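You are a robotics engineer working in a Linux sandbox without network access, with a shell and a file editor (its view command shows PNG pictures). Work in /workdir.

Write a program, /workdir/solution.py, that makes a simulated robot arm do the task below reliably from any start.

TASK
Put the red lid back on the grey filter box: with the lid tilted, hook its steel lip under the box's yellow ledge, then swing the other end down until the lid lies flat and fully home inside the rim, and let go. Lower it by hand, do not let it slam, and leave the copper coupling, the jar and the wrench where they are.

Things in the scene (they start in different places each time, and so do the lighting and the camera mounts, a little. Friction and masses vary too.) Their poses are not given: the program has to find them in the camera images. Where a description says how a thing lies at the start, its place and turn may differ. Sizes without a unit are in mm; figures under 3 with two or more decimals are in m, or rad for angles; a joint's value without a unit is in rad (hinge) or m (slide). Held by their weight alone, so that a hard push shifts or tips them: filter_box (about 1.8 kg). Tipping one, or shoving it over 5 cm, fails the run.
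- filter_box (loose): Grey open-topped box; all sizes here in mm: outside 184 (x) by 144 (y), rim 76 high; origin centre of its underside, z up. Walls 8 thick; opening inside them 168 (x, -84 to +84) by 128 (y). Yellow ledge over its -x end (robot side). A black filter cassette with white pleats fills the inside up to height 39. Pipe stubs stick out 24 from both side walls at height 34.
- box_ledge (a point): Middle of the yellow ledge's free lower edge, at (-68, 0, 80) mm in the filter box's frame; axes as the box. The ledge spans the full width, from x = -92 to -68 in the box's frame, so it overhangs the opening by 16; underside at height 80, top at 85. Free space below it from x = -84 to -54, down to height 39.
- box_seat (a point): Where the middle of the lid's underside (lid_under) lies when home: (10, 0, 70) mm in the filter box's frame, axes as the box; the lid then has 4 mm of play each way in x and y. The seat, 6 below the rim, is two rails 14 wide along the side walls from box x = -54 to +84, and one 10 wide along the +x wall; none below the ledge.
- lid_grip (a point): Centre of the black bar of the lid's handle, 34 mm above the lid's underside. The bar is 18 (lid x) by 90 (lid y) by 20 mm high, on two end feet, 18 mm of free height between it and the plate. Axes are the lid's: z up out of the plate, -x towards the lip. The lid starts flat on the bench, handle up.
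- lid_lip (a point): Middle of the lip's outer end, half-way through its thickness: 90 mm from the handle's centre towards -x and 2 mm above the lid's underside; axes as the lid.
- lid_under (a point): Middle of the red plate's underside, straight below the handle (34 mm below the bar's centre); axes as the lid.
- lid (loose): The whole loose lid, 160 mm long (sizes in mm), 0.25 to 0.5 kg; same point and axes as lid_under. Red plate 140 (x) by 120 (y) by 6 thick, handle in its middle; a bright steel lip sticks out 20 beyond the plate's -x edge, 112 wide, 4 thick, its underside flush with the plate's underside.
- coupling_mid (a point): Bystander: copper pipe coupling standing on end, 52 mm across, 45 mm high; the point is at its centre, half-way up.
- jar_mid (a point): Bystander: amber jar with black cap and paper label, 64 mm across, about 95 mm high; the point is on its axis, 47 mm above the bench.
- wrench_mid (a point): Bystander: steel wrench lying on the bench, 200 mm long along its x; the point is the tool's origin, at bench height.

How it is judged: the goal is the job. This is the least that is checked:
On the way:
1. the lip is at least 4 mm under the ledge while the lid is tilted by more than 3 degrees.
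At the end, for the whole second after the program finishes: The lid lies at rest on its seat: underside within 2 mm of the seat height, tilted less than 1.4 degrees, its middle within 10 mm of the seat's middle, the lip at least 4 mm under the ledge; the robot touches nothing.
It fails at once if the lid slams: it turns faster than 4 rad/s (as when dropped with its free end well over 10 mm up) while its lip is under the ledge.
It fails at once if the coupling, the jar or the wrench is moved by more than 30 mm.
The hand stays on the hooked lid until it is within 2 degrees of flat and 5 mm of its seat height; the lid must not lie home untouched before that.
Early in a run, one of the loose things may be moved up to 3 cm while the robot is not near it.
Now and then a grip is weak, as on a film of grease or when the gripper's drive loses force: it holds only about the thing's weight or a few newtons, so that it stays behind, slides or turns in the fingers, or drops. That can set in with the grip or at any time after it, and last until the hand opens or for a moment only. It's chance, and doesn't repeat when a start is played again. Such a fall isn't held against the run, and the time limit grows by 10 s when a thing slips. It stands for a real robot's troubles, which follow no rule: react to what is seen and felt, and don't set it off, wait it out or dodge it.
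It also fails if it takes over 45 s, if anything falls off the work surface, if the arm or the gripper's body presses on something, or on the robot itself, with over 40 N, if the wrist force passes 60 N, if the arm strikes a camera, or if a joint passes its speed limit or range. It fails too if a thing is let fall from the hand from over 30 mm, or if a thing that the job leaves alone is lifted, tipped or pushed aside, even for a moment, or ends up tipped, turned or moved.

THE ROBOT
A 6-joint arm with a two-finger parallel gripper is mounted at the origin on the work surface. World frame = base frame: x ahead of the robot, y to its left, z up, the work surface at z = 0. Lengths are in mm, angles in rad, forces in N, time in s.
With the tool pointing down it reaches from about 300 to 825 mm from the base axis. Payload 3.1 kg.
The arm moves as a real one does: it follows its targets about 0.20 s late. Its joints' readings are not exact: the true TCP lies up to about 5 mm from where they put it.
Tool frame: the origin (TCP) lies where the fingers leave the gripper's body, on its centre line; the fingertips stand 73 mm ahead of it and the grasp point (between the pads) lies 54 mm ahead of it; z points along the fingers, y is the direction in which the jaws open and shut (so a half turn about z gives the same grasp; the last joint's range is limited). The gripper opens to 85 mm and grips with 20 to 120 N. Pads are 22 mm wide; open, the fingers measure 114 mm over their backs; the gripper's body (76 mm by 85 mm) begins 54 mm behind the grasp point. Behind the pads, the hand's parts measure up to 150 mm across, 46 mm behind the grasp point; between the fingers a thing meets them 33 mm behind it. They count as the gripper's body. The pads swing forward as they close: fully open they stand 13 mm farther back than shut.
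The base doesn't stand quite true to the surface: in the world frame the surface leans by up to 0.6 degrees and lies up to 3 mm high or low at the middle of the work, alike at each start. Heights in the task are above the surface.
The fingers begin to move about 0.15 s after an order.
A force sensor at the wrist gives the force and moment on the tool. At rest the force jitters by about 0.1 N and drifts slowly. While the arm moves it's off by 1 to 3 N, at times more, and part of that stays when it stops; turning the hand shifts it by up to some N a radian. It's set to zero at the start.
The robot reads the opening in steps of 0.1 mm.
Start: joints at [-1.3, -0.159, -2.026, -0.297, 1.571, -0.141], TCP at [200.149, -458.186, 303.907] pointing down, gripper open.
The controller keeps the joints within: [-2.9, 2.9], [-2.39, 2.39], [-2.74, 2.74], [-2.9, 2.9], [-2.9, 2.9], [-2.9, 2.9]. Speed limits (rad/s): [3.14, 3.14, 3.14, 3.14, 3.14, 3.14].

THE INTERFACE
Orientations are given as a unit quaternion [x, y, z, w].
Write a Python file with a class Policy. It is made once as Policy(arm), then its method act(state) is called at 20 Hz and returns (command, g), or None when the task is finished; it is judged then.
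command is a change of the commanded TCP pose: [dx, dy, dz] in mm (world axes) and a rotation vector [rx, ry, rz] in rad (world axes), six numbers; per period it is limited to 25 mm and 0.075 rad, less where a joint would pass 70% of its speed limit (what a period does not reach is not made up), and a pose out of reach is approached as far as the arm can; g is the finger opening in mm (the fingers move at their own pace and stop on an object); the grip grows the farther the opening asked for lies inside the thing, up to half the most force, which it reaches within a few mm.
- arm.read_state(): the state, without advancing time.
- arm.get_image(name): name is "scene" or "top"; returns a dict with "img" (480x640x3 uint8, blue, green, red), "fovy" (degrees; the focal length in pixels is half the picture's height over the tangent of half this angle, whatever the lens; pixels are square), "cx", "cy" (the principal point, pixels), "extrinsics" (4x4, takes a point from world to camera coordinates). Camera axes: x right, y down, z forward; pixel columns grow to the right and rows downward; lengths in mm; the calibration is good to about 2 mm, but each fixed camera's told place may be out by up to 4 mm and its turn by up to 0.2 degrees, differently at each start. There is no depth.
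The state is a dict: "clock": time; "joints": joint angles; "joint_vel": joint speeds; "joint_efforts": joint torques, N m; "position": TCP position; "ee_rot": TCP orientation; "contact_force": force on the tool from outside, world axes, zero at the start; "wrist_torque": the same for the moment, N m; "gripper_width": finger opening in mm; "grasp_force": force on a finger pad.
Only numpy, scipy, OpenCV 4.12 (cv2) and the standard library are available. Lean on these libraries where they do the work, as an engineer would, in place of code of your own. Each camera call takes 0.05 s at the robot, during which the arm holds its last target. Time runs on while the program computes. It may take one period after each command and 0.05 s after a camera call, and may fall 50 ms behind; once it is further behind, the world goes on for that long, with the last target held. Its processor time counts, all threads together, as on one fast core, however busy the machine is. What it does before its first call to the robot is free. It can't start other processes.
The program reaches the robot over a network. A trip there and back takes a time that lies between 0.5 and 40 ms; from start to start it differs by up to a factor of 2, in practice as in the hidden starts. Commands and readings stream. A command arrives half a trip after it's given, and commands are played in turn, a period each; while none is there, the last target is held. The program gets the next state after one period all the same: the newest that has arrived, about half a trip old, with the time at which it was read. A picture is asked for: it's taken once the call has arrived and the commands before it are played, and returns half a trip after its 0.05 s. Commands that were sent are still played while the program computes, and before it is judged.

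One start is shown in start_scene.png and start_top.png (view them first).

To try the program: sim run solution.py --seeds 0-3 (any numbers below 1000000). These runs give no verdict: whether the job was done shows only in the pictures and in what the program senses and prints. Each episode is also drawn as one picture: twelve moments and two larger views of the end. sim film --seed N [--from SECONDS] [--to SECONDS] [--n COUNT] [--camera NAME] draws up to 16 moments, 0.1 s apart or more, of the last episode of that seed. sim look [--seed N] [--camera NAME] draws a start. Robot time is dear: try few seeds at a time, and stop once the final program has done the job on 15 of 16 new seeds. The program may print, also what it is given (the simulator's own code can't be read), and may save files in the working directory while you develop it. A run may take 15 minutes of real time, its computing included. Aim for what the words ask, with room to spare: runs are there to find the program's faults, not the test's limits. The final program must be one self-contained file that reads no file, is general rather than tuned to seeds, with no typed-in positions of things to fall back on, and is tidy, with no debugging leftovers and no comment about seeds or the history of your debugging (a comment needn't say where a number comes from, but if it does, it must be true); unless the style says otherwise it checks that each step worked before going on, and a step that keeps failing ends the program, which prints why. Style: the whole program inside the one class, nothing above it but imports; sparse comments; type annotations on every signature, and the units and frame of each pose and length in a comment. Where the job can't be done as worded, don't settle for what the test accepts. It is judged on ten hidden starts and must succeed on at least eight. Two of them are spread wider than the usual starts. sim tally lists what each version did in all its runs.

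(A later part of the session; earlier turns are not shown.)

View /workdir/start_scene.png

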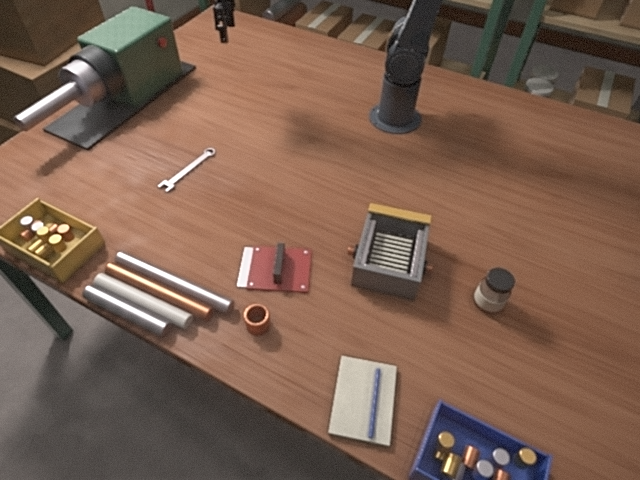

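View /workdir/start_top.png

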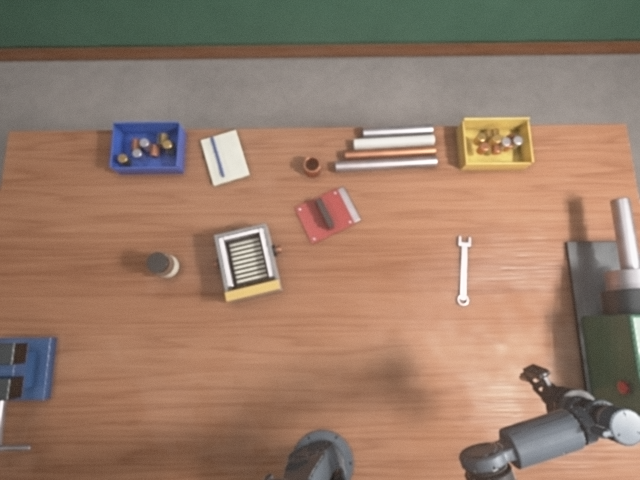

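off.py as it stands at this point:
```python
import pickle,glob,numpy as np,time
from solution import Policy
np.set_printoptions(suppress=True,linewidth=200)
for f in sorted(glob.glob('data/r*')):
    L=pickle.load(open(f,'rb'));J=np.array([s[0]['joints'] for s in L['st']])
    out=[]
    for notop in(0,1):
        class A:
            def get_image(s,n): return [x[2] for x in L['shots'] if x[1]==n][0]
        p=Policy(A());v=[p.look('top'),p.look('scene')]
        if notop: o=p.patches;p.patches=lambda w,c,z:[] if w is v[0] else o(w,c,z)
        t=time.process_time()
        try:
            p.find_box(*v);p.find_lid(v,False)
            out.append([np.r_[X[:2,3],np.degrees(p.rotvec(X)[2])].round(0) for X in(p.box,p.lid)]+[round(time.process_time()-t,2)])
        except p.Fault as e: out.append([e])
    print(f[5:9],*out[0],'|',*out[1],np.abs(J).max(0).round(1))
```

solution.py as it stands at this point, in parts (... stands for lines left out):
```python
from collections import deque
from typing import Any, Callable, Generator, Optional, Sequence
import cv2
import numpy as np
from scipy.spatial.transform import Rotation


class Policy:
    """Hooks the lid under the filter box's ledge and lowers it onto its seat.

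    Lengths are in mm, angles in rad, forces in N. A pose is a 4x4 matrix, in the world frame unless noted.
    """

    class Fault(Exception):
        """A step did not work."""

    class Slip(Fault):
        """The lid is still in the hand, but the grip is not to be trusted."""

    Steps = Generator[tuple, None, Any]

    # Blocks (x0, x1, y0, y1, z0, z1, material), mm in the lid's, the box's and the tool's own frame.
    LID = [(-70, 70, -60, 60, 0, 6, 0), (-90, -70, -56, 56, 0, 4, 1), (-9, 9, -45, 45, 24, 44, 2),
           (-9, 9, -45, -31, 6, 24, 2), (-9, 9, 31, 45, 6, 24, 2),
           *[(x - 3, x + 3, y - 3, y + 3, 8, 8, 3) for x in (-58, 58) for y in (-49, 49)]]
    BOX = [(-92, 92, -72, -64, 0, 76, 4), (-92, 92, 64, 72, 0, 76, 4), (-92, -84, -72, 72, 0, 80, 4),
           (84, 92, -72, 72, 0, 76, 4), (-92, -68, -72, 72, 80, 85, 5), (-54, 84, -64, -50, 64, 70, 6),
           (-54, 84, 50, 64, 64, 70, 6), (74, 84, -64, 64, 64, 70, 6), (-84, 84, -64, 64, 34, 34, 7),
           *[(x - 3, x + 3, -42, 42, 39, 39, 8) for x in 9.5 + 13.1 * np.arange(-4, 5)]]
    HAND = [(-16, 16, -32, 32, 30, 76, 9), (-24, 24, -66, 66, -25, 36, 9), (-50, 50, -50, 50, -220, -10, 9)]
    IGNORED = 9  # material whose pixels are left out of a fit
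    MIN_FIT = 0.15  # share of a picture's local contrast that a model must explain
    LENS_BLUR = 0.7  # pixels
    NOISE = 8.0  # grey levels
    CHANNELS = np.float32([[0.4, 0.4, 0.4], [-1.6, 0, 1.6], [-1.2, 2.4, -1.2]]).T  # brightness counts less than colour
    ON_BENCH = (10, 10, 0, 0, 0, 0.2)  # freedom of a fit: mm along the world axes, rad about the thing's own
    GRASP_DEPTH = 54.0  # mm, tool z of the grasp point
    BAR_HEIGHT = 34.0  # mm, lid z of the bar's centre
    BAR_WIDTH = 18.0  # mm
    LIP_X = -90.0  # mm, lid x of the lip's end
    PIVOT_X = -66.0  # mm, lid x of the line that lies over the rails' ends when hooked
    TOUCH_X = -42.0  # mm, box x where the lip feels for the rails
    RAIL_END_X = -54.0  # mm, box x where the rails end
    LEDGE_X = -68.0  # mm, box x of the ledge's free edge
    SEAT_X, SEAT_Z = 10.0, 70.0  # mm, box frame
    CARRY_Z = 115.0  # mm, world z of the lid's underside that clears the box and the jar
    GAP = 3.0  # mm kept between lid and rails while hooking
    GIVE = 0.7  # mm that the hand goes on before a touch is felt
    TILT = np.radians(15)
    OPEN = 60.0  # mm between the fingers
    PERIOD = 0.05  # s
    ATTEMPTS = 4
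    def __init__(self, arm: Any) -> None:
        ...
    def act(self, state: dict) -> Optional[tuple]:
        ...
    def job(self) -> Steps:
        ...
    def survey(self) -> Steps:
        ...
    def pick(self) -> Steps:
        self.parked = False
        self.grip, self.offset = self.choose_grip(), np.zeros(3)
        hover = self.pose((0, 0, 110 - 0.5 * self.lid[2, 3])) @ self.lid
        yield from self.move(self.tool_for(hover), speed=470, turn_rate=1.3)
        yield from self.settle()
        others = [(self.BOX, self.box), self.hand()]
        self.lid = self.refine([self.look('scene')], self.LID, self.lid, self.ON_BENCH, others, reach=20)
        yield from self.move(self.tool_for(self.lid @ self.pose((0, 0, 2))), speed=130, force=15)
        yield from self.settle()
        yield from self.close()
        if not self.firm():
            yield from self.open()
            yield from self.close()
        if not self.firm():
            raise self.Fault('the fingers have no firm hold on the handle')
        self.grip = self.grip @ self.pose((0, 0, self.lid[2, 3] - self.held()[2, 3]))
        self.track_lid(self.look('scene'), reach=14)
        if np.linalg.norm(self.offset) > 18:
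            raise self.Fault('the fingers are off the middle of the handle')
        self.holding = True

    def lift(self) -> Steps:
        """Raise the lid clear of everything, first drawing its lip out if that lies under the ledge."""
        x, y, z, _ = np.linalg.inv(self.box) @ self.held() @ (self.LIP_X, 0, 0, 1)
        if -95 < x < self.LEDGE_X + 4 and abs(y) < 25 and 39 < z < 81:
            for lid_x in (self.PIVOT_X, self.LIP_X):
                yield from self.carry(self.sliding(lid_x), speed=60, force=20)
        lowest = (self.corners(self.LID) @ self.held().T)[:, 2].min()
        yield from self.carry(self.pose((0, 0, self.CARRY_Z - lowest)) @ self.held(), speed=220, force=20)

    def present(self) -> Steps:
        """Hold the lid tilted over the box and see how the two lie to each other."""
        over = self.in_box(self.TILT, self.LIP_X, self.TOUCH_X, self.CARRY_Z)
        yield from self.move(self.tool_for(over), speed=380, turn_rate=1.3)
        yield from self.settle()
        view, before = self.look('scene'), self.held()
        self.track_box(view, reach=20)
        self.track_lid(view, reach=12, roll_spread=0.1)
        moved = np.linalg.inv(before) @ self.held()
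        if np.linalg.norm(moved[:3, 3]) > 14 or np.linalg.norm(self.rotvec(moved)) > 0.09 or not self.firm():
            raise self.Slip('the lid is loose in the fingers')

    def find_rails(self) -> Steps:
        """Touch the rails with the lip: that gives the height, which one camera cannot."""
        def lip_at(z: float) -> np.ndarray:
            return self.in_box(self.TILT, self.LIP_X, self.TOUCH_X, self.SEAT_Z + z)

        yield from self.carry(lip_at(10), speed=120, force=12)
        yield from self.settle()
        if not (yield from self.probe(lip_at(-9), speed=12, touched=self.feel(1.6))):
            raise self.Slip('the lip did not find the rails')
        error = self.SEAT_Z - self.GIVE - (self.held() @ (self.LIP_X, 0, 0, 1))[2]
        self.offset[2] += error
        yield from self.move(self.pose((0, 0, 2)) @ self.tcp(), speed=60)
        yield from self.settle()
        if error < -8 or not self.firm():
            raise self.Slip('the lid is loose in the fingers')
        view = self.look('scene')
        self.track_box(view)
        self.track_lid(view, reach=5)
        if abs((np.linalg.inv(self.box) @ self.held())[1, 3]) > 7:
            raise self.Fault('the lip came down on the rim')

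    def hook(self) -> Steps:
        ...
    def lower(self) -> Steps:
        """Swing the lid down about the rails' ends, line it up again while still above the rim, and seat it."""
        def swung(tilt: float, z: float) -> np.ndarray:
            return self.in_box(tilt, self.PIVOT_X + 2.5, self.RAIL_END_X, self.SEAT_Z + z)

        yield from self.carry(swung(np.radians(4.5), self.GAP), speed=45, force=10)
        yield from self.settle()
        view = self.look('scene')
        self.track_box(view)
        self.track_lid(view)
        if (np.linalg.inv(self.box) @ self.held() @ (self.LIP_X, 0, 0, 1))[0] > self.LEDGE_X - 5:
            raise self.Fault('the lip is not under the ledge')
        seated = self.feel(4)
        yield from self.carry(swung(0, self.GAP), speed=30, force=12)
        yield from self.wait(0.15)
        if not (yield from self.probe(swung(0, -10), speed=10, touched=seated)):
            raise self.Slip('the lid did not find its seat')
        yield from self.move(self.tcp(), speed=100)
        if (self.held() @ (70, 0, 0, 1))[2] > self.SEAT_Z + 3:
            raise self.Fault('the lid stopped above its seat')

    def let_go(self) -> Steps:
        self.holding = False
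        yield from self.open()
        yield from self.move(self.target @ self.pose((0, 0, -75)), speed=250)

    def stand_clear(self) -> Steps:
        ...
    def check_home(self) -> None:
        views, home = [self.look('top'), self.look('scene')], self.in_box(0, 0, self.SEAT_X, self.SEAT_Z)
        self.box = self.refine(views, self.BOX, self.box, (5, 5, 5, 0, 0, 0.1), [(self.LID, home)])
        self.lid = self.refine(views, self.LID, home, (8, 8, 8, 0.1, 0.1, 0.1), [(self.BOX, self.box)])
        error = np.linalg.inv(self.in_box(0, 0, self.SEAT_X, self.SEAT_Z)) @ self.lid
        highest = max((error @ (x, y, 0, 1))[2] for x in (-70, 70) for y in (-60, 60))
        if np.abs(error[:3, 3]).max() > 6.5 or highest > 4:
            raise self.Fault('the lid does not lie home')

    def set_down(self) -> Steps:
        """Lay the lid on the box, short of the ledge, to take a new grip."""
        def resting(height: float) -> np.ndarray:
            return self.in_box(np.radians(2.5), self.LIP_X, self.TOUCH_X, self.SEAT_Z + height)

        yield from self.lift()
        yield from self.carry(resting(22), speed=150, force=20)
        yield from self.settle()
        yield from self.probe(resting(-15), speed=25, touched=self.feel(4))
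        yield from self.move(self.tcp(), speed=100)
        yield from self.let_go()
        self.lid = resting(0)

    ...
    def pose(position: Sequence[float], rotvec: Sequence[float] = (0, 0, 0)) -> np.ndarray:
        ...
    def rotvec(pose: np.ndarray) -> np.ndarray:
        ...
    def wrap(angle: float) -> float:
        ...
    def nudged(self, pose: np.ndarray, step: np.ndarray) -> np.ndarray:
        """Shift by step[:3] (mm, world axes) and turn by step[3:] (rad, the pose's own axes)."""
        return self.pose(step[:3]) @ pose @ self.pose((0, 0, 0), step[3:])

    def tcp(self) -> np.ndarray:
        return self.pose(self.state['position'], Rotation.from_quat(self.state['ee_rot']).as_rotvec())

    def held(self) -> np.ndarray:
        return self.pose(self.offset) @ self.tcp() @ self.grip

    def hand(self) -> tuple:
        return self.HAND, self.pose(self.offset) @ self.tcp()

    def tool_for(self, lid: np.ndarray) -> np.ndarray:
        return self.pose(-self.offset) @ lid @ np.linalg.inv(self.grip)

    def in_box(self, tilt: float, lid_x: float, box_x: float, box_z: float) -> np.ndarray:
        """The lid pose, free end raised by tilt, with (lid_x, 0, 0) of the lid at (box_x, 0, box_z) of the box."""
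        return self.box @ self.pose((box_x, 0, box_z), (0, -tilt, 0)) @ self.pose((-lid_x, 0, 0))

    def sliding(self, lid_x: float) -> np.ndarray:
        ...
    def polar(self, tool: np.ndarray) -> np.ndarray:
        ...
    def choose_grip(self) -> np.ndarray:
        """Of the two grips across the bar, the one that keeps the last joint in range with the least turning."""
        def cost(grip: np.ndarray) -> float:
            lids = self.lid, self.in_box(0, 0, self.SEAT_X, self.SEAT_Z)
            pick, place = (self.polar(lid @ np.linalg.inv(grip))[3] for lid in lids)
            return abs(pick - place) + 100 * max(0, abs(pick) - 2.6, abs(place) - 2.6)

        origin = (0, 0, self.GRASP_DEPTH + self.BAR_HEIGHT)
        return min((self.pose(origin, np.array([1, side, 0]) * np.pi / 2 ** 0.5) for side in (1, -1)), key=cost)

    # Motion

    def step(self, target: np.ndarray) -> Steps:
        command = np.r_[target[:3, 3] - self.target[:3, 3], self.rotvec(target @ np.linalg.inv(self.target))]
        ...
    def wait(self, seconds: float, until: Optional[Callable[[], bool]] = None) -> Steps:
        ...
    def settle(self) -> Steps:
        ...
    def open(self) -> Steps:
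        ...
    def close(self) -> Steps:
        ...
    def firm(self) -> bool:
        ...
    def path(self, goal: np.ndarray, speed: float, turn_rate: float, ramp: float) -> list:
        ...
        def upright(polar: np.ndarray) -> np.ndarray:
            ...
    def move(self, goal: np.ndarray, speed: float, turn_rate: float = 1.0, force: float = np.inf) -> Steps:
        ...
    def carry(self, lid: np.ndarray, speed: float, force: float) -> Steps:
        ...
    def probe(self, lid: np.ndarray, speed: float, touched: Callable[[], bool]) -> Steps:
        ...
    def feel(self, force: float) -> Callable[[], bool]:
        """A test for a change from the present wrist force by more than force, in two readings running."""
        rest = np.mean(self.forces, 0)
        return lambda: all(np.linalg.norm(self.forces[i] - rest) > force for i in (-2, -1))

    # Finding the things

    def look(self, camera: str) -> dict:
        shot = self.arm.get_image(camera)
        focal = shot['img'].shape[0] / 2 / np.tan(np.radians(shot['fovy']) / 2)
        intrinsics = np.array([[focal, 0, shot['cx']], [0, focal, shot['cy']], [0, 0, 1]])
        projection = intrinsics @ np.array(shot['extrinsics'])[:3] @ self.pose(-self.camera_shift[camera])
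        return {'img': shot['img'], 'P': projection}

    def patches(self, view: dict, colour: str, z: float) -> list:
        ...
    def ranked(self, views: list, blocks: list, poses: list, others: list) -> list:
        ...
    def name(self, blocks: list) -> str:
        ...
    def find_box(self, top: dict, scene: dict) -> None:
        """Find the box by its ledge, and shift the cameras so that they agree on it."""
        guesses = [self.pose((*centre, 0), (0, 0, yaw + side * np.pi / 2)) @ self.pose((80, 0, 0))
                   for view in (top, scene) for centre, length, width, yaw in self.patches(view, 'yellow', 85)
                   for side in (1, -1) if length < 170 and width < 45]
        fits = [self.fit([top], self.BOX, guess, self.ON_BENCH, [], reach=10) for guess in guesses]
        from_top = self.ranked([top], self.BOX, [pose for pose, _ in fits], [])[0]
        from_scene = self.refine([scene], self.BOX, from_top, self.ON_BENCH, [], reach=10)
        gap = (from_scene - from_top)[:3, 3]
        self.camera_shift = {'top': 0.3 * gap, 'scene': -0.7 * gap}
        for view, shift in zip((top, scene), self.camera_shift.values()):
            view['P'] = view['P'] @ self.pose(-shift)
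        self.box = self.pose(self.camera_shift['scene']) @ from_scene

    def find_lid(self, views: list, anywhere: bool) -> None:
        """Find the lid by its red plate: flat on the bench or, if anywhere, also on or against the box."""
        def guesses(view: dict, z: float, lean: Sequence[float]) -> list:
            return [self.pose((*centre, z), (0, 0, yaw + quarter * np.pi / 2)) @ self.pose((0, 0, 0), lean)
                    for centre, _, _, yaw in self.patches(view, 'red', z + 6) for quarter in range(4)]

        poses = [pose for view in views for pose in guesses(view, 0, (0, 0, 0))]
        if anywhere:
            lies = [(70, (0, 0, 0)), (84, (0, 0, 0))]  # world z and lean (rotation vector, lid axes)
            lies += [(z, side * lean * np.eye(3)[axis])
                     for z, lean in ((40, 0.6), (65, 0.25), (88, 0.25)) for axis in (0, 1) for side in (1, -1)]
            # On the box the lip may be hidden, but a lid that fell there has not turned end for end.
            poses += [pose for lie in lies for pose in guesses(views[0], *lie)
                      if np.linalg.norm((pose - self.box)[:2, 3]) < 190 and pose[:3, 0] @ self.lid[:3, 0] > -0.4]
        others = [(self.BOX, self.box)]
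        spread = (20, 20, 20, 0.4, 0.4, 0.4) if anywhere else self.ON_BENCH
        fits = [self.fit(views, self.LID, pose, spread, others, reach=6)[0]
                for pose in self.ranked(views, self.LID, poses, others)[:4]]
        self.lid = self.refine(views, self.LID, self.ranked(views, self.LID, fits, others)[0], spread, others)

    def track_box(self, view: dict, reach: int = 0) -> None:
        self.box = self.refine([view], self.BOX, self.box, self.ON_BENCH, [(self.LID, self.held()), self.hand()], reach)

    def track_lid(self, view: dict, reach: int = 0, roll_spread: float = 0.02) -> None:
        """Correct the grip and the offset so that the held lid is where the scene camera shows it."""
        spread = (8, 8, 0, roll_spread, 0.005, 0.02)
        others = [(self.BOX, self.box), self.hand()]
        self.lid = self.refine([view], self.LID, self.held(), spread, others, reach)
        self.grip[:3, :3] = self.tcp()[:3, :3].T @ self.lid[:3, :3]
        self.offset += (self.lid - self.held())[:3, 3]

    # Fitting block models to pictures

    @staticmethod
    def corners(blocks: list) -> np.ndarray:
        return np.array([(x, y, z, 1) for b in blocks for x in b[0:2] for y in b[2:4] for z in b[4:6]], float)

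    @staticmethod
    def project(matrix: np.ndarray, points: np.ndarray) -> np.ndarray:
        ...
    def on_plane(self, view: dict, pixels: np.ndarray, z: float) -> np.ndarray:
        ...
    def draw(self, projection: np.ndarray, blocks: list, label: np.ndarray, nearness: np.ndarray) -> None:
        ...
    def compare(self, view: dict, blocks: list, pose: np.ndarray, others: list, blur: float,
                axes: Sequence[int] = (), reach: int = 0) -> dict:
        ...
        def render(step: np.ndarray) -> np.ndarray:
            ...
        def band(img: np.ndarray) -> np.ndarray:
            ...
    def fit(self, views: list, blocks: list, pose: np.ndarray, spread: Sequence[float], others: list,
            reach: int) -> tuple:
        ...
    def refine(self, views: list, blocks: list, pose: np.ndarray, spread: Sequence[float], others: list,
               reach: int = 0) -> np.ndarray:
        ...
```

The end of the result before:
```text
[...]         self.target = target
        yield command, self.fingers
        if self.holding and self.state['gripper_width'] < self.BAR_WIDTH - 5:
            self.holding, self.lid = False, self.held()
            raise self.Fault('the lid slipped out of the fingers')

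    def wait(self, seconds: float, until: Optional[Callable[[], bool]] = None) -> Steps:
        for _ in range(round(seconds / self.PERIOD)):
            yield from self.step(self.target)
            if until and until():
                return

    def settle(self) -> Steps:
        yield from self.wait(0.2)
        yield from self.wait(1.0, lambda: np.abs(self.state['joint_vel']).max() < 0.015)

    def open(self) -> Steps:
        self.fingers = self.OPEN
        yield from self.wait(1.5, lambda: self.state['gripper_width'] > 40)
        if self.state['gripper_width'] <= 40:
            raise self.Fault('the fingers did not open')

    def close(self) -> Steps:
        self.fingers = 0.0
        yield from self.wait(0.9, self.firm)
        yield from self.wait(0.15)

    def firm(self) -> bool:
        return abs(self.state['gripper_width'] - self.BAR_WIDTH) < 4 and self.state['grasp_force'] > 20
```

```bash
cd /workdir; export OPENBLAS_NUM_THREADS=1; python3 - <<'E'
s=open('solution.py').read()
def rep(a,b):
    global s
    assert s.count(a)==1,(s.count(a),a); s=s.replace(a,b)
def between(a,b,new):
    global s
    i=s.index(a);j=s.index(b);s=s[:i]+new+s[j:]
rep("""        fits = [self.fit([top], self.BOX, guess, self.ON_BENCH, [], reach=10) for guess in guesses]
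        from_top = self.ranked([top], self.BOX, [pose for pose, _ in fits], [])[0]
""","""        fits = [self.fit([top], self.BOX, guess, self.ON_BENCH, [], reach=10)[0]
                for guess in self.ranked([top, scene], self.BOX, guesses, [])[:2]]
        from_top = self.ranked([top], self.BOX, fits, [])[0]
""")
rep("others)[:4]]","others)[:4 if anywhere else 2]]")
between("    def track_lid(","    # Fitting block",'''    def track_lid(self, view: dict, reach: int, max_shift: float, max_turn: float) -> None:
        """Correct the grip and the offset so that the held lid is where the view shows it, at its believed height."""
        believed, others = self.held(), [(self.BOX, self.box), self.hand()]
        self.lid = self.refine([view], self.LID, believed, (8, 8, 0, 0.6 * max_turn, 0.005, 0.02), others, reach)
        self.grip[:3, :3] = self.tcp()[:3, :3].T @ self.lid[:3, :3]
        self.offset += (self.lid - self.held())[:3, 3]
        moved = np.linalg.inv(believed) @ self.lid  # lid frame
        if np.linalg.norm(moved[:3, 3]) > max_shift or np.linalg.norm(self.rotvec(moved)) > max_turn:
            raise self.Slip('the lid does not sit in the fingers as it should')

''')
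rep("""        self.track_lid(self.look('scene'), reach=14)
        if np.linalg.norm(self.offset) > 18:
            raise self.Fault('the fingers are off the middle of the handle')
""","""        self.track_lid(self.look('scene'), reach=14, max_shift=18, max_turn=0.07)
""")
rep("""        view, before = self.look('scene'), self.held()
""","""        view = self.look('scene')
""")
between("        self.track_lid(view, reach=12","            raise self.Slip('the lid is loose","""        self.track_lid(view, reach=12, max_shift=14, max_turn=0.09)
        if not self.firm():
""")
rep("self.track_lid(view, reach=5)","self.track_lid(view, reach=5, max_shift=14, max_turn=0.04)")
rep("self.track_lid(view)\n","self.track_lid(view, reach=0, max_shift=7, max_turn=0.04)\n")
rep('''        """The lid is still in the hand, but the grip is not to be trusted."""''','''        """The grip is not to be trusted."""''')
rep("""    Lengths are in mm, angles in rad, forces in N. A pose is a 4x4 matrix, in the world frame unless noted.
""","""    Lengths are in mm, angles in rad, forces in N, times in s; reach and blur are in pixels.
    A pose is a 4x4 matrix. Poses and lengths are in the world frame unless noted.
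""")
rep("@ (self.LIP_X, 0, 0, 1)\n        if -95","@ (self.LIP_X, 0, 0, 1)  # lip, mm, box frame\n        if -95")
rep("def lip_at(z: float) -> np.ndarray:","def lip_at(z: float) -> np.ndarray:  # z: mm above the seat")
rep("def swung(tilt: float, z: float) -> np.ndarray:","def swung(tilt: float, z: float) -> np.ndarray:  # z: mm above the seat")
rep("def resting(height: float) -> np.ndarray:","def resting(z: float) -> np.ndarray:  # z: mm above the seat")
rep("self.SEAT_Z + height)","self.SEAT_Z + z)")
rep("-75)), speed=250)","-75)), speed=250)  # mm, tool frame")
rep("self.SEAT_Z)) @ self.lid\n","self.SEAT_Z)) @ self.lid  # seat frame\n")
rep("(70, 0, 0, 1))[2] > self.SEAT_Z + 3:","(70, 0, 0, 1))[2] > self.SEAT_Z + 3:  # the free end: mm, lid frame")
rep("(0, 0, 2))), speed=130, force=15)","(0, 0, 2))), speed=130, force=15)  # mm, lid frame")
rep("self.GRASP_DEPTH + self.BAR_HEIGHT)\n","self.GRASP_DEPTH + self.BAR_HEIGHT)  # of the lid: mm, tool frame\n")
rep("    def held(self) -> np.ndarray:\n",'    def held(self) -> np.ndarray:\n        """The held lid\'s pose, as the cameras would see it."""\n')
rep("    def tool_for(self, lid: np.ndarray) -> np.ndarray:\n",'    def tool_for(self, lid: np.ndarray) -> np.ndarray:\n        """The TCP pose that goes with a lid pose."""\n')
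rep("    def look(self, camera: str) -> dict:\n",'    def look(self, camera: str) -> dict:\n        """A picture and its projection P from the world (mm) to pixels."""\n')
rep("        spread = (20, 20, 20","        spread = (20, 20, 20")
open('solution.py','w').write(s)
E
awk 'length>120' solution.py; python3 off.py | cut -c1-150; (cat solution.py wrap.py inj.py; echo "MODE=133") > dev.py; sim run dev.py --seeds 7
```

```text
r000 [ 602. -145.  -19.] [ 532.  312. -160.] 0.54 | [ 602. -145.  -19.] [ 532.  312. -160.] 0.47 [1.3 0.6 2.2 1.3 1.8 1.6]
r001 [ 602. -145.  -19.] [ 532.  312. -160.] 0.55 | [ 602. -145.  -19.] [ 532.  312. -160.] 0.48 [1.3 0.5 2.1 1.1 1.7 1.6]
r002 [433. 275.  18.] [ 587. -130.  -84.] 0.74 | [433. 275.  18.] [ 587. -130.  -84.] 0.68 [1.3 0.5 2.4 1.2 1.6 1.5]
r003 [ 554. -229.  -16.] [532. 165. 143.] 0.67 | [ 554. -230.  -17.] [532. 165. 143.] 0.59 [1.3 0.5 2.1 1.1 1.7 1.4]
r004 [558. 179.   1.] [ 454.  -83. -106.] 0.56 | [558. 179.   1.] [ 454.  -83. -106.] 0.47 [1.3 0.4 2.4 1.2 1.6 1.4]
r005 [ 564. -240.    9.] [ 483.  212. -109.] 0.64 | [ 564. -240.    9.] [ 483.  212. -109.] 0.61 [1.3 0.4 2.3 1.  1.8 2.3]
r006 [ 420. -274.  -16.] [654. 182.  36.] 0.65 | the box is not seen where it should be [1.3 0.7 2.4 1.2 1.7 2. ]
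r007 [551. 212.   3.] [ 505. -181.   75.] 0.51 | [551. 212.   3.] [ 505. -181.   75.] 0.48 [1.3 0.4 2.2 1.1 1.7 1.8]
r008 [444. 228.  -8.] [500. -39. 111.] 0.63 | [444. 228.  -8.] [500. -39. 111.] 0.58 [1.3 0.3 2.4 1.2 1.7 2.1]
r009 [ 459. -191.   -5.] [593.  89. 111.] 0.58 | [ 459. -191.   -5.] [593.  89. 111.] 0.51 [1.3 0.5 2.4 1.2 1.7 1.6]
r010 [ 508. -108.   12.] [558. 135.  32.] 0.51 | [ 508. -109.   12.] [558. 135.  32.] 0.48 [1.3 0.5 2.4 1.1 1.7 2.1]
r011 [519. 190. -11.] [541. -31.  79.] 0.66 | [519. 190. -11.] [541. -31.  79.] 0.58 [1.3 0.4 2.2 1.1 1.6 2. ]
r012 [519. 190. -11.] [541. -31.  79.] 0.66 | [519. 190. -11.] [541. -31.  79.] 0.59 [1.3 0.5 2.2 1.1 1.6 1.9]
seed 7: ran (33.17 s, 3.52 s of it while the program computed)
  peaks (forces smoothed over 0.04 s; joint_speed as a share of its limit): {'wrist_N': 5.57, 'joint_speed': 0.51}
  printed:
      0.0 BOX fit 0.63 d=[ 4.4 -4.7  0. ] [ 0.   0.  -0.7] at [521.3 188.6   0. ] [  0.   0. -11.] 0.07s
      0.0 BOX fit 0.65 d=[-1.6  2.1  0. ] [0.  0.  0.6] at [521.4 188.9   0. ] [  0.   0. -11.] 0.08s
      0.0 BOX fit 0.60 d=[-7.3  4.3  0. ] [0. 0. 0.] at [514.  192.9   0. ] [  0.   0. -11.] 0.09s
      0.0 LID fit 0.56 d=[ 0.1 -0.1  0. ] [ 0.   0.  -0.1] at [  63.4 -212.6    0. ] [ 0.   0.  89.8] 0.04s
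      2.9 LID fit 0.63 d=[ 0.4 -0.7  0. ] [0.  0.  0.1] at [  64.  -213.2    0. ] [ 0.   0.  89.9] 0.05s
      5.3 LID fit 0.64 d=[-0.1 -0.7  0. ] [0.  0.  0.3] at [  64.2 -213.5    0. ] [-0.   0.  90.1] 0.05s
    STAGED DROP 7.2417
    WEAK 7.4417 0.8642729558050632
    Attempt 1, at 7.8 s: the lid slipped out of the fingers.
      11.1 LID fit 0.48 d=[ 1.8 -2.2 -8. ] [-0.1  0.4  0.5] at [ 62.  -53.6  76. ] [-0.2  0.3 24. ] 0.20s
      11.1 LID fit 0.48 d=[-1.3 -3.9  5.4] [0.2 0.7 0.5] at [ 61.9 -53.6  75.4] [ 0.   0.7 24. ] 0.22s
      11.1 LID fit 0.40 d=[  0.4  -2.3 -10.3] [-0.2 -9.1  0.4] at [ 60.  -54.5  77.7] [-1.2  5.2 23.9] 0.29s
      11.1 LID fit 0.41 d=[ 2.4 -1.5 -8.8] [-11.   -0.5   1. ] at [ 61.7 -53.3  79.2] [ 3.4  0.1 24.3] 0.28s
      11.1 LID fit 0.48 d=[0.1 0.  0.2] [ 0.  -0.1 -0. ] at [ 62.  -53.6  75.6] [ 0.1  0.6 23.9] 0.07s
      11.1 BOX fit 0.59 d=[23.1  7.6  0. ] [ 0.   0.  -0.2] at [542.3 197.4   0. ] [  0.    0.  -11.2] 0.15s
      15.9 LID fit 0.54 d=[-0.1 -0.3  0. ] [-0.   0.   0.1] at [ 40.9 -65.6  75.6] [ 0.1  0.6 24.2] 0.05s
      17.9 LID fit 0.58 d=[1.  0.2 0. ] [-0.1  0.   0.2] at [ 42.  -65.1  75.6] [-0.   0.6 24.4] 0.06s
      19.7 BOX fit 0.50 d=[0.3 0.3 0. ] [0.  0.  0.3] at [542.5 197.8   0. ] [  0.    0.  -10.9] 0.09s
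      19.7 LID fit 0.61 d=[-0.3 -0.   0. ] [ 0.8 -0.2  0. ] at [ 44.9  -0.9 139.1] [  0.8 -15.2  -0.1] 0.08s
      22.5 BOX fit 0.56 d=[-0.7  0.4  0. ] [0.  0.  0.1] at [541.8 198.2   0. ] [  0.    0.  -10.9] 0.05s
      22.5 LID fit 0.63 d=[0.6 0.  0. ] [-0.1  0.1 -0.1] at [46.  -0.3 92.3] [ -0.1 -14.8  -0.2] 0.06s
      26.2 BOX fit 0.54 d=[ 0.  -0.5  0. ] [ 0.   0.  -0.4] at [541.9 197.6   0. ] [  0.    0.  -11.2] 0.06s
      26.2 LID fit 0.63 d=[-0.   0.3  0. ] [-0.  -0.   0.2] at [ 9.1  0.9 78.5] [ 0.  -4.6  0.5] 0.06s
      31.3 BOX fit 0.54 d=[0.2 0.2 0.7] [0.  0.  0.2] at [542.  197.8   0.7] [  0.    0.  -11.1] 0.17s
      31.3 LID fit 0.63 d=[ 1.6  1.7 -0.7] [ 0.4 -0.2  0.3] at [11.1  1.8 68.5] [ 0.4 -0.2  0.1] 0.20s
    The lid is home at 31.3 s.
    pick@0.0 lift@5.3 present@6.2 survey@7.8 pick@11.1 lift@17.9 present@18.4 find_rails@19.7 hook@22.5 lower@24.7 stand_clear@28.0 @31.3 off [ 1.4  0.4 -0.8]
    data/r013_22338.pkl
seed 7 drawn, picture: /workdir/pics/film_17_7.png
1 run
```

```bash
cd /workdir; (cat solution.py wrap.py; cat <<'E'

_W=Policy
class Policy(_W):
    def check_home(s):
        if not hasattr(s,'done'):
            s.done=1;raise s.Fault('staged')
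        _W.check_home(s)
E
) > dev.py; sim run dev.py --seeds 9 | grep -v "BOX fit"; sim run solution.py --seeds 100-103
```

```text
seed 9: ran (44.4 s, 4.03 s of it while the program computed)
  peaks (forces smoothed over 0.04 s; joint_speed as a share of its limit): {'wrist_N': 14.66, 'joint_speed': 0.48}
  printed:
      0.0 LID fit 0.54 d=[0.2 0.1 0. ] [ 0.  0. -0.] at [ -29.2 -219.1    0. ] [ 0.   0.  43.5] 0.04s
      3.1 LID fit 0.53 d=[-12.4  20.1   0. ] [ 0.   0.  -0.1] at [ -37.4 -196.9    0. ] [ 0.   0.  43.5] 0.04s
      5.4 LID fit 0.51 d=[2.  5.8 0. ] [ 0.7 -0.1  0.2] at [ -35.4 -195.3    0. ] [ 0.4  0.4 43.5] 0.07s
      7.9 LID fit 0.46 d=[3.2 2.4 0. ] [ 0.4 -0.1  0.1] at [ 48.6   2.3 139.6] [  0.2 -15.2   0.2] 0.08s
      10.7 LID fit 0.53 d=[-0.6 -0.5  0. ] [ 0.3 -0.   0.2] at [43.1 -1.2 92.2] [  0.3 -15.   -0. ] 0.05s
      14.2 LID fit 0.56 d=[-0.4  0.3  0. ] [-0.4 -0.   0. ] at [10.2  0.7 78.4] [-0.4 -4.6  0.3] 0.04s
    Attempt 1, at 19.3 s: staged.
      19.3 LID fit 0.60 d=[-3.8 -1.6 -2.6] [ 0.8 -0.4 -0.1] at [11.1  0.2 67.4] [ 0.8 -0.4 -0. ] 0.20s
      19.3 LID fit 0.54 d=[-4.8 -1.6  1.2] [-9.4 -0.6  0.3] at [11.6  0.6 66.2] [ 4.9 -0.6  0.3] 0.29s
      19.3 LID fit 0.51 d=[-5.1 -1.4  1.4] [11.9  0.1 -0.4] at [11.5  0.9 66.4] [-2.4  0.  -0.4] 0.29s
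      19.3 LID fit 0.45 d=[5.2 1.  1.8] [ 2.  -4.5 -0.7] at [22.   1.2 66.8] [ 1.9  9.8 -0.9] 0.29s
      19.3 LID fit 0.60 d=[-0.1 -0.  -0.1] [ 0. -0. -0.] at [11.   0.2 67.3] [ 0.8 -0.4 -0. ] 0.07s
      25.4 LID fit 0.59 d=[-0.7  0.1  0. ] [ 0.  -0.   0.1] at [10.3  0.3 67.3] [ 0.8 -0.4  0.2] 0.06s
      27.4 LID fit 0.55 d=[4.9 2.4 0. ] [2.5 0.  0.3] at [15.8  0.9 67.3] [ 3.2 -0.4  0.1] 0.12s
      30.7 LID fit 0.49 d=[-1.7 -1.9  0. ] [-1.7 -0.1 -0.3] at [ 41.2  -0.8 139.2] [ -1.6 -15.1  -0.6] 0.09s
      33.8 LID fit 0.53 d=[1.7 1.  0. ] [-0.2  0.1  0.1] at [45.8 -0.3 92.2] [ -0.2 -14.9   0. ] 0.06s
      37.5 LID fit 0.54 d=[-0.1  0.2  0. ] [-0.5 -0.   0.1] at [ 9.7  0.3 78.6] [-0.5 -4.6  0.1] 0.04s
      42.6 LID fit 0.60 d=[ 0.9 -0.1 -2.5] [ 1.2 -0.3  0.1] at [11.  -0.3 68.3] [ 1.2 -0.3  0.2] 0.22s
    The lid is home at 42.6 s.
    pick@0.0 lift@5.4 present@6.3 find_rails@7.9 hook@10.7 lower@12.7 stand_clear@16.0 pick@19.3 lift@27.4 present@30.1 find_rails@30.7 hook@33.8 lower@36.0 stand_clear@39.2 @42.6 off [4.8 1.7 1.7]
    data/r014_23525.pkl
seed 9 drawn, picture: /workdir/pics/film_18_9.png
1 run
seed 100: ran (21.81 s, 1.38 s of it while the program computed)
  peaks (forces smoothed over 0.04 s; joint_speed as a share of its limit): {'wrist_N': 6.51, 'joint_speed': 0.57}
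  printed:
    The lid is home at 20.1 s.
seed 101: ran (22.47 s, 1.33 s of it while the program computed)
  peaks (forces smoothed over 0.04 s; joint_speed as a share of its limit): {'wrist_N': 5.99, 'joint_speed': 0.24}
  printed:
    The lid is home at 20.7 s.
seed 102: ran (21.92 s, 1.1 s of it while the program computed)
  peaks (forces smoothed over 0.04 s; joint_speed as a share of its limit): {'wrist_N': 8.17, 'joint_speed': 0.48}
  printed:
    The lid is home at 20.2 s.
seed 103: ran (21.75 s, 1.08 s of it while the program computed)
  peaks (forces smoothed over 0.04 s; joint_speed as a share of its limit): {'wrist_N': 6.52, 'joint_speed': 0.32}
  printed:
    The lid is home at 20.1 s.
seed 100 drawn, picture: /workdir/pics/film_22_100.png
seed 101 drawn, picture: /workdir/pics/film_22_101.png
seed 102 drawn, picture: /workdir/pics/film_22_102.png
seed 103 drawn, picture: /workdir/pics/film_22_103.png
4 run
```

```bash
cd /workdir; sim run solution.py --seeds 104-109 | grep -v drawn; sim run solution.py --seeds 110-115 | grep -v drawn
```

```text
seed 104: ran (21.45 s, 1.16 s of it while the program computed)
  peaks (forces smoothed over 0.04 s; joint_speed as a share of its limit): {'wrist_N': 5.28, 'joint_speed': 0.25}
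  printed:
    The lid is home at 19.8 s.
seed 105: ran (21.47 s, 1.07 s of it while the program computed)
  peaks (forces smoothed over 0.04 s; joint_speed as a share of its limit): {'wrist_N': 5.65, 'joint_speed': 0.4}
  printed:
    The lid is home at 19.8 s.
seed 106: ran (21.74 s, 1.13 s of it while the program computed)
  peaks (forces smoothed over 0.04 s; joint_speed as a share of its limit): {'wrist_N': 4.58, 'joint_speed': 0.23}
  printed:
    The lid is home at 20.1 s.
seed 107: ran (21.54 s, 1.35 s of it while the program computed)
  peaks (forces smoothed over 0.04 s; joint_speed as a share of its limit): {'wrist_N': 5.95, 'joint_speed': 0.56}
  printed:
    The lid is home at 19.9 s.
seed 108: ran (21.94 s, 1.02 s of it while the program computed)
  peaks (forces smoothed over 0.04 s; joint_speed as a share of its limit): {'wrist_N': 5.33, 'joint_speed': 0.23}
  printed:
    The lid is home at 20.3 s.
seed 109: ran (22.24 s, 1.31 s of it while the program computed)
  peaks (forces smoothed over 0.04 s; joint_speed as a share of its limit): {'wrist_N': 7.22, 'joint_speed': 0.53}
  printed:
    The lid is home at 20.5 s.
6 run
seed 110: ran (21.92 s, 1.43 s of it while the program computed)
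  peaks (forces smoothed over 0.04 s; joint_speed as a share of its limit): {'wrist_N': 8.88, 'joint_speed': 0.54}
  printed:
    The lid is home at 20.2 s.
seed 111: ran (22.04 s, 1.38 s of it while the program computed)
  peaks (forces smoothed over 0.04 s; joint_speed as a share of its limit): {'wrist_N': 7.59, 'joint_speed': 0.55}
  printed:
    The lid is home at 20.2 s.
seed 112: ran (26.12 s, 1.39 s of it while the program computed)
  peaks (forces smoothed over 0.04 s; joint_speed as a share of its limit): {'wrist_N': 5.71, 'joint_speed': 0.24}
  printed:
    Attempt 1, at 12.4 s: the lid met something on its way.
    The lid is home at 24.3 s.
seed 113: ran (22.12 s, 1.22 s of it while the program computed)
  peaks (forces smoothed over 0.04 s; joint_speed as a share of its limit): {'wrist_N': 6.17, 'joint_speed': 0.27}
  printed:
    The lid is home at 20.5 s.
seed 114: ran (23.24 s, 1.17 s of it while the program computed)
  peaks (forces smoothed over 0.04 s; joint_speed as a share of its limit): {'wrist_N': 6.67, 'joint_speed': 0.38}
  printed:
    The lid is home at 21.6 s.
seed 115: ran (22.49 s, 1.35 s of it while the program computed)
  peaks (forces smoothed over 0.04 s; joint_speed as a share of its limit): {'wrist_N': 6.46, 'joint_speed': 0.32}
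  printed:
    The lid is home at 20.7 s.
6 run
```

```bash
cd /workdir; sim tally; python3 -c "
import cv2,glob,numpy as np
o=[]
for s in range(100,116):
    im=cv2.imread(glob.glob(f'pics/film_*_{s}.png')[0])[675:]
    t=[]
    for h in (im[:,:600],im[:,600:]):
        f=cv2.GaussianBlur(h.astype(np.float32),(0,0),8);r=(f[...,2]-2*f[...,1]+f[...,0]);r[:100]=0;r[:,540:]=0;y,x=np.unravel_index(r.argmax(),r.shape)
        t.append(cv2.resize(cv2.getRectSubPix(h,(124,124),(float(x),float(y))),None,fx=2,fy=2,interpolation=cv2.INTER_CUBIC))
    t=np.hstack(t);cv2.putText(t,str(s),(3,20),0,.7,(255,255,255),2);o.append(t)
cv2.imwrite('m.png',np.vstack([np.hstack(o[i:i+4]) for i in range(0,16,4)]))"; sim film --seed 112 --from 10 --to 15 --n 12
```

View /workdir/m.png

```text
versions 1-1: 2 runs
version 2, dev.py: 1 runs, on seeds 0; peak wrist force 7 N, highest fall 13 mm, largest shift of a thing to be left alone 0 mm
version 3, dev.py: 2 runs, on seeds 0-1; peak wrist force 11 N, highest fall 0 mm, largest shift of a thing to be left alone 0 mm
version 4, dev.py: 1 runs, on seeds 1; peak wrist force 8 N, highest fall 0 mm, largest shift of a thing to be left alone 0 mm
version 5, dev.py: 4 runs, on seeds 2,4,20,26; peak wrist force 6 N, highest fall 78 mm, largest shift of a thing to be left alone 0 mm
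version 6, dev.py: 1 runs, on seeds 3; peak wrist force 11 N, highest fall 0 mm, largest shift of a thing to be left alone 0 mm
version 7, dev.py: 1 runs, on seeds 5; peak wrist force 9 N, highest fall 32 mm, largest shift of a thing to be left alone 0 mm
version 8, dev.py: 1 runs, on seeds 6; peak wrist force 6 N, highest fall 31 mm, largest shift of a thing to be left alone 0 mm
version 9, dev.py: 2 runs, on seeds 7-8; peak wrist force 7 N, highest fall 35 mm, largest shift of a thing to be left alone 0 mm
version 10, dev.py: 1 runs, on seeds 7; peak wrist force 6 N, highest fall 36 mm, largest shift of a thing to be left alone 0 mm
version 11, dev.py: 1 runs, on seeds 7; peak wrist force 6 N, highest fall 35 mm, largest shift of a thing to be left alone 0 mm
version 12, dev.py: 1 runs, on seeds 9; peak wrist force 15 N, highest fall 0 mm, largest shift of a thing to be left alone 0 mm
version 13, solution.py as it stands: 16 runs, on seeds 100-115; peak wrist force 9 N, highest fall 0 mm, largest shift of a thing to be left alone 0 mm
picture: /workdir/pics/part_0_112.png
```

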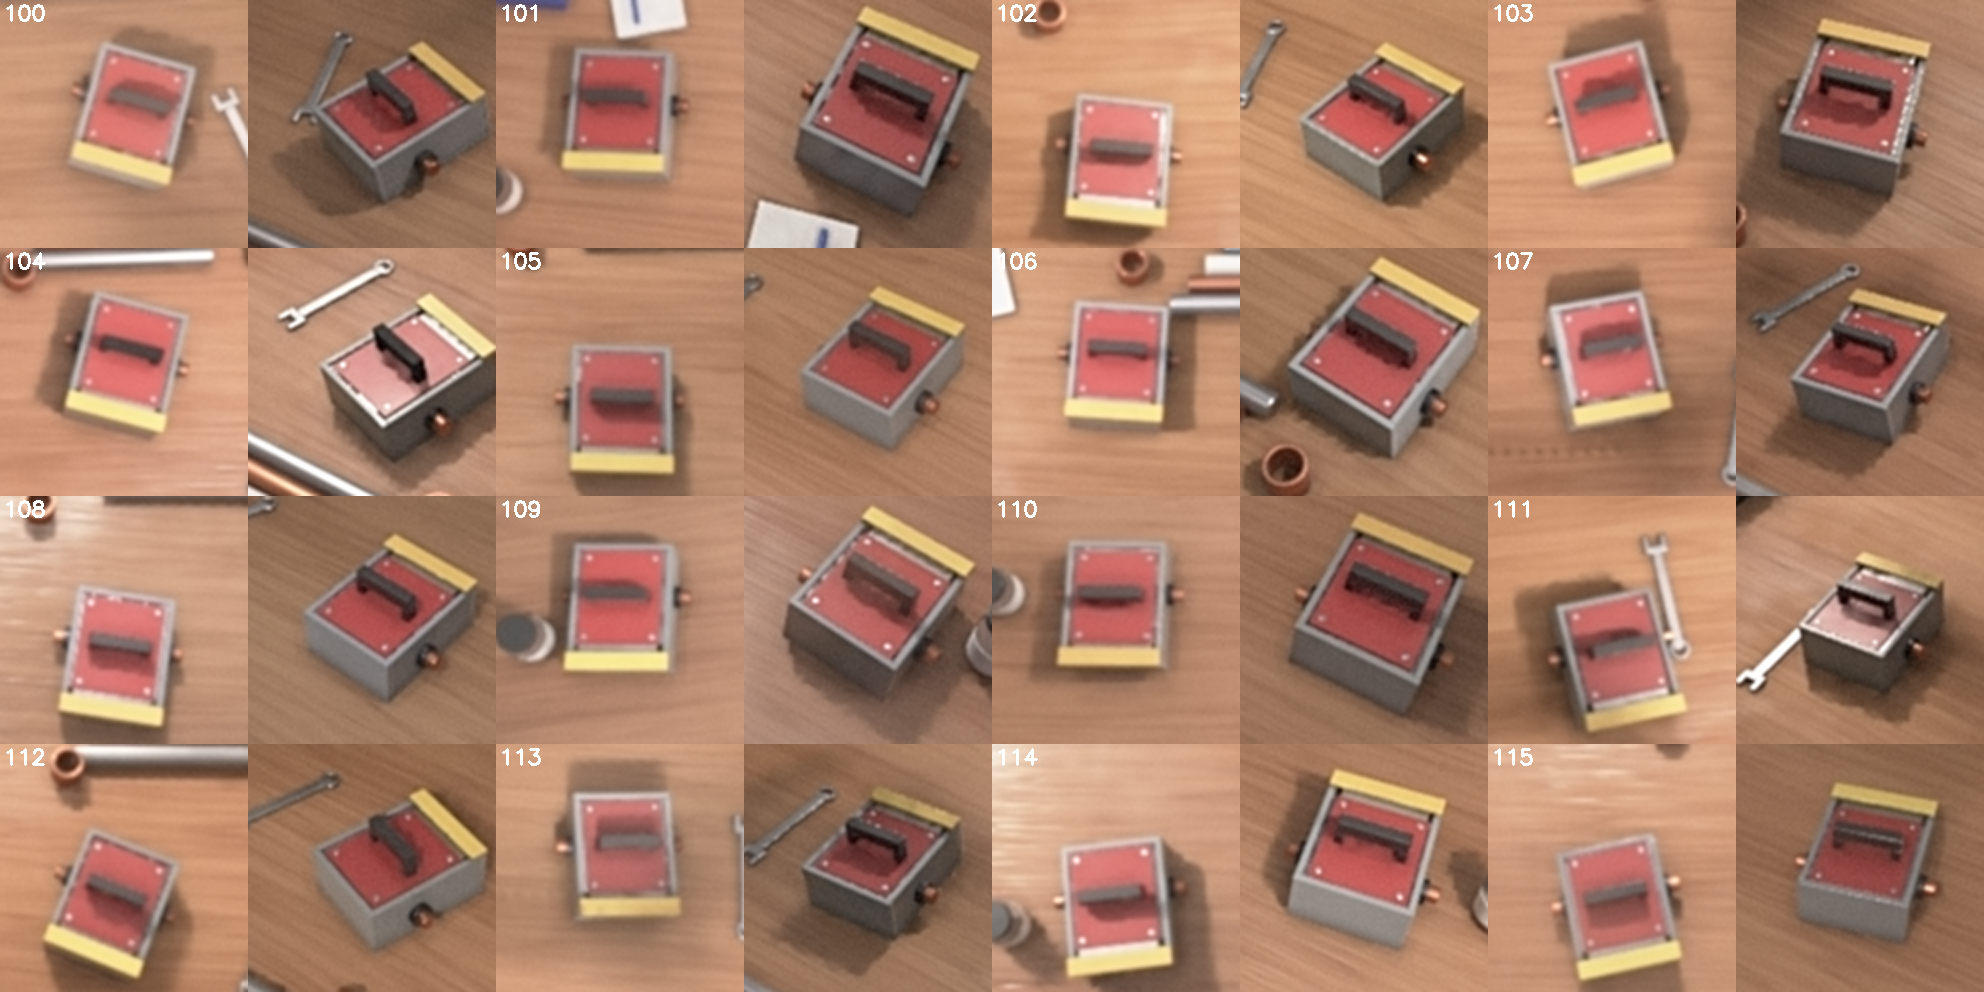

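View /workdir/pics/part_0_112.png

```bash
cd /workdir; python3 - <<'E'
import ast
t=ast.parse(open('solution.py').read())
print([type(n).__name__ for n in t.body])
print([f.name for f in ast.walk(t) if isinstance(f,ast.FunctionDef) and (f.returns is None or any(a.annotation is None for a in f.args.args if a.arg!='self'))])
E
grep -n -i "print\|seed\|dbg\|pickle" solution.py; wc -l solution.py; sed -n '/# Finding the things/,/# Fitting block/p' solution.py
```

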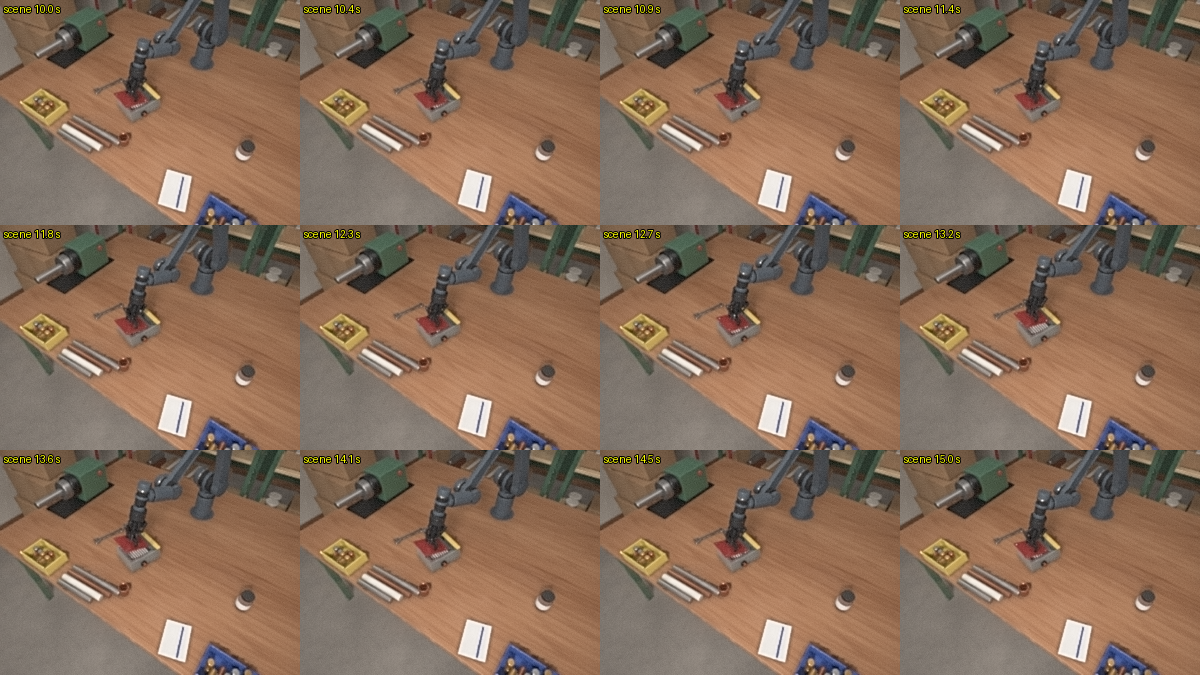

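```text
['ImportFrom', 'ImportFrom', 'Import', 'Import', 'ImportFrom', 'ClassDef']
[]
98:                print(f'The lid is home at {self.state["clock"]:.1f} s.')
101:                print(f'Attempt {attempt}, at {self.state["clock"]:.1f} s: {fault}.')
103:        print('Giving up: every attempt failed.')
600 solution.py
    # Finding the things

    def look(self, camera: str) -> dict:
        """A picture and its projection P from the world (mm) to pixels."""
        shot = self.arm.get_image(camera)
        focal = shot['img'].shape[0] / 2 / np.tan(np.radians(shot['fovy']) / 2)
        intrinsics = np.array([[focal, 0, shot['cx']], [0, focal, shot['cy']], [0, 0, 1]])
        projection = intrinsics @ np.array(shot['extrinsics'])[:3] @ self.pose(-self.camera_shift[camera])
        return {'img': shot['img'], 'P': projection}

    def patches(self, view: dict, colour: str, z: float) -> list:
        """Red or yellow patches within reach as (centre, length, width, yaw); mm, world, taken at height z."""
        smooth = cv2.GaussianBlur(view['img'], (0, 0), 1).astype(np.float32) / 255
        hue, saturation, _ = cv2.split(cv2.cvtColor(smooth, cv2.COLOR_BGR2HSV))
        hue = (hue - np.median(hue[160:340:4, 160:480:4]) + 180) % 360 - 180  # degrees from the bench's
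        low, high = {'red': (-48, -11), 'yellow': (11, 50)}[colour]
        mask = ((hue > low) & (hue < high) & (saturation > 0.2)).astype(np.uint8)
        mask = cv2.morphologyEx(mask, cv2.MORPH_OPEN, np.ones((3, 3)))
        if colour == 'red':
            mask = cv2.morphologyEx(mask, cv2.MORPH_CLOSE, cv2.getStructuringElement(cv2.MORPH_ELLIPSE, (13, 13)))
        found = []
        for contour in cv2.findContours(mask, cv2.RETR_EXTERNAL, cv2.CHAIN_APPROX_SIMPLE)[0]:
            centre, (length, width), angle = cv2.minAreaRect(np.float32(self.on_plane(view, contour[:, 0], z)))
            if width > length:
                length, width, angle = width, length, angle + 90
            if 250 < np.hypot(*centre) < 900 and length > 70:
                found.append((np.array(centre), length, width, np.radians(angle)))
        return found

    def ranked(self, views: list, blocks: list, poses: list, others: list) -> list:
        """The poses, the one that best explains the pictures first."""
        if not poses:
            raise self.Fault(f'the {self.name(blocks)} is not in view')
        return sorted(poses, key=lambda pose: -sum(self.compare(v, blocks, pose, others, 2.0)['gain'] for v in views))

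    def name(self, blocks: list) -> str:
        return 'lid' if blocks is self.LID else 'box'

    def find_box(self, top: dict, scene: dict) -> None:
        """Find the box by its ledge, and shift the cameras so that they agree on it."""
        guesses = [self.pose((*centre, 0), (0, 0, yaw + side * np.pi / 2)) @ self.pose((80, 0, 0))
                   for view in (top, scene) for centre, length, width, yaw in self.patches(view, 'yellow', 85)
                   for side in (1, -1) if length < 170 and width < 45]
        fits = [self.fit([top], self.BOX, guess, self.ON_BENCH, [], reach=10)[0]
                for guess in self.ranked([top, scene], self.BOX, guesses, [])[:2]]
        from_top = self.ranked([top], self.BOX, fits, [])[0]
        from_scene = self.refine([scene], self.BOX, from_top, self.ON_BENCH, [], reach=10)
        gap = (from_scene - from_top)[:3, 3]
        self.camera_shift = {'top': 0.3 * gap, 'scene': -0.7 * gap}
        for view, shift in zip((top, scene), self.camera_shift.values()):
            view['P'] = view['P'] @ self.pose(-shift)
        self.box = self.pose(self.camera_shift['scene']) @ from_scene

    def find_lid(self, views: list, anywhere: bool) -> None:
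        """Find the lid by its red plate: flat on the bench or, if anywhere, also on or against the box."""
        def guesses(view: dict, z: float, lean: Sequence[float]) -> list:
            return [self.pose((*centre, z), (0, 0, yaw + quarter * np.pi / 2)) @ self.pose((0, 0, 0), lean)
                    for centre, _, _, yaw in self.patches(view, 'red', z + 6) for quarter in range(4)]

        poses = [pose for view in views for pose in guesses(view, 0, (0, 0, 0))]
        if anywhere:
            lies = [(70, (0, 0, 0)), (84, (0, 0, 0))]  # world z and lean (rotation vector, lid axes)
            lies += [(z, side * lean * np.eye(3)[axis])
                     for z, lean in ((40, 0.6), (65, 0.25), (88, 0.25)) for axis in (0, 1) for side in (1, -1)]
            # On the box the lip may be hidden, but a lid that fell there has not turned end for end.
            poses += [pose for lie in lies for pose in guesses(views[0], *lie)
                      if np.linalg.norm((pose - self.box)[:2, 3]) < 190 and pose[:3, 0] @ self.lid[:3, 0] > -0.4]
        others = [(self.BOX, self.box)]
        spread = (20, 20, 20, 0.4, 0.4, 0.4) if anywhere else self.ON_BENCH
        fits = [self.fit(views, self.LID, pose, spread, others, reach=6)[0]
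                for pose in self.ranked(views, self.LID, poses, others)[:4 if anywhere else 2]]
        self.lid = self.refine(views, self.LID, self.ranked(views, self.LID, fits, others)[0], spread, others)

    def track_box(self, view: dict, reach: int = 0) -> None:
        self.box = self.refine([view], self.BOX, self.box, self.ON_BENCH, [(self.LID, self.held()), self.hand()], reach)

    def track_lid(self, view: dict, reach: int, max_shift: float, max_turn: float) -> None:
        """Correct the grip and the offset so that the held lid is where the view shows it, at its believed height."""
        believed, others = self.held(), [(self.BOX, self.box), self.hand()]
        self.lid = self.refine([view], self.LID, believed, (8, 8, 0, 0.6 * max_turn, 0.005, 0.02), others, reach)
        self.grip[:3, :3] = self.tcp()[:3, :3].T @ self.lid[:3, :3]
        self.offset += (self.lid - self.held())[:3, 3]
        moved = np.linalg.inv(believed) @ self.lid  # lid frame
        if np.linalg.norm(moved[:3, 3]) > max_shift or np.linalg.norm(self.rotvec(moved)) > max_turn:
            raise self.Slip('the lid does not sit in the fingers as it should')

    # Fitting block models to pictures
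```

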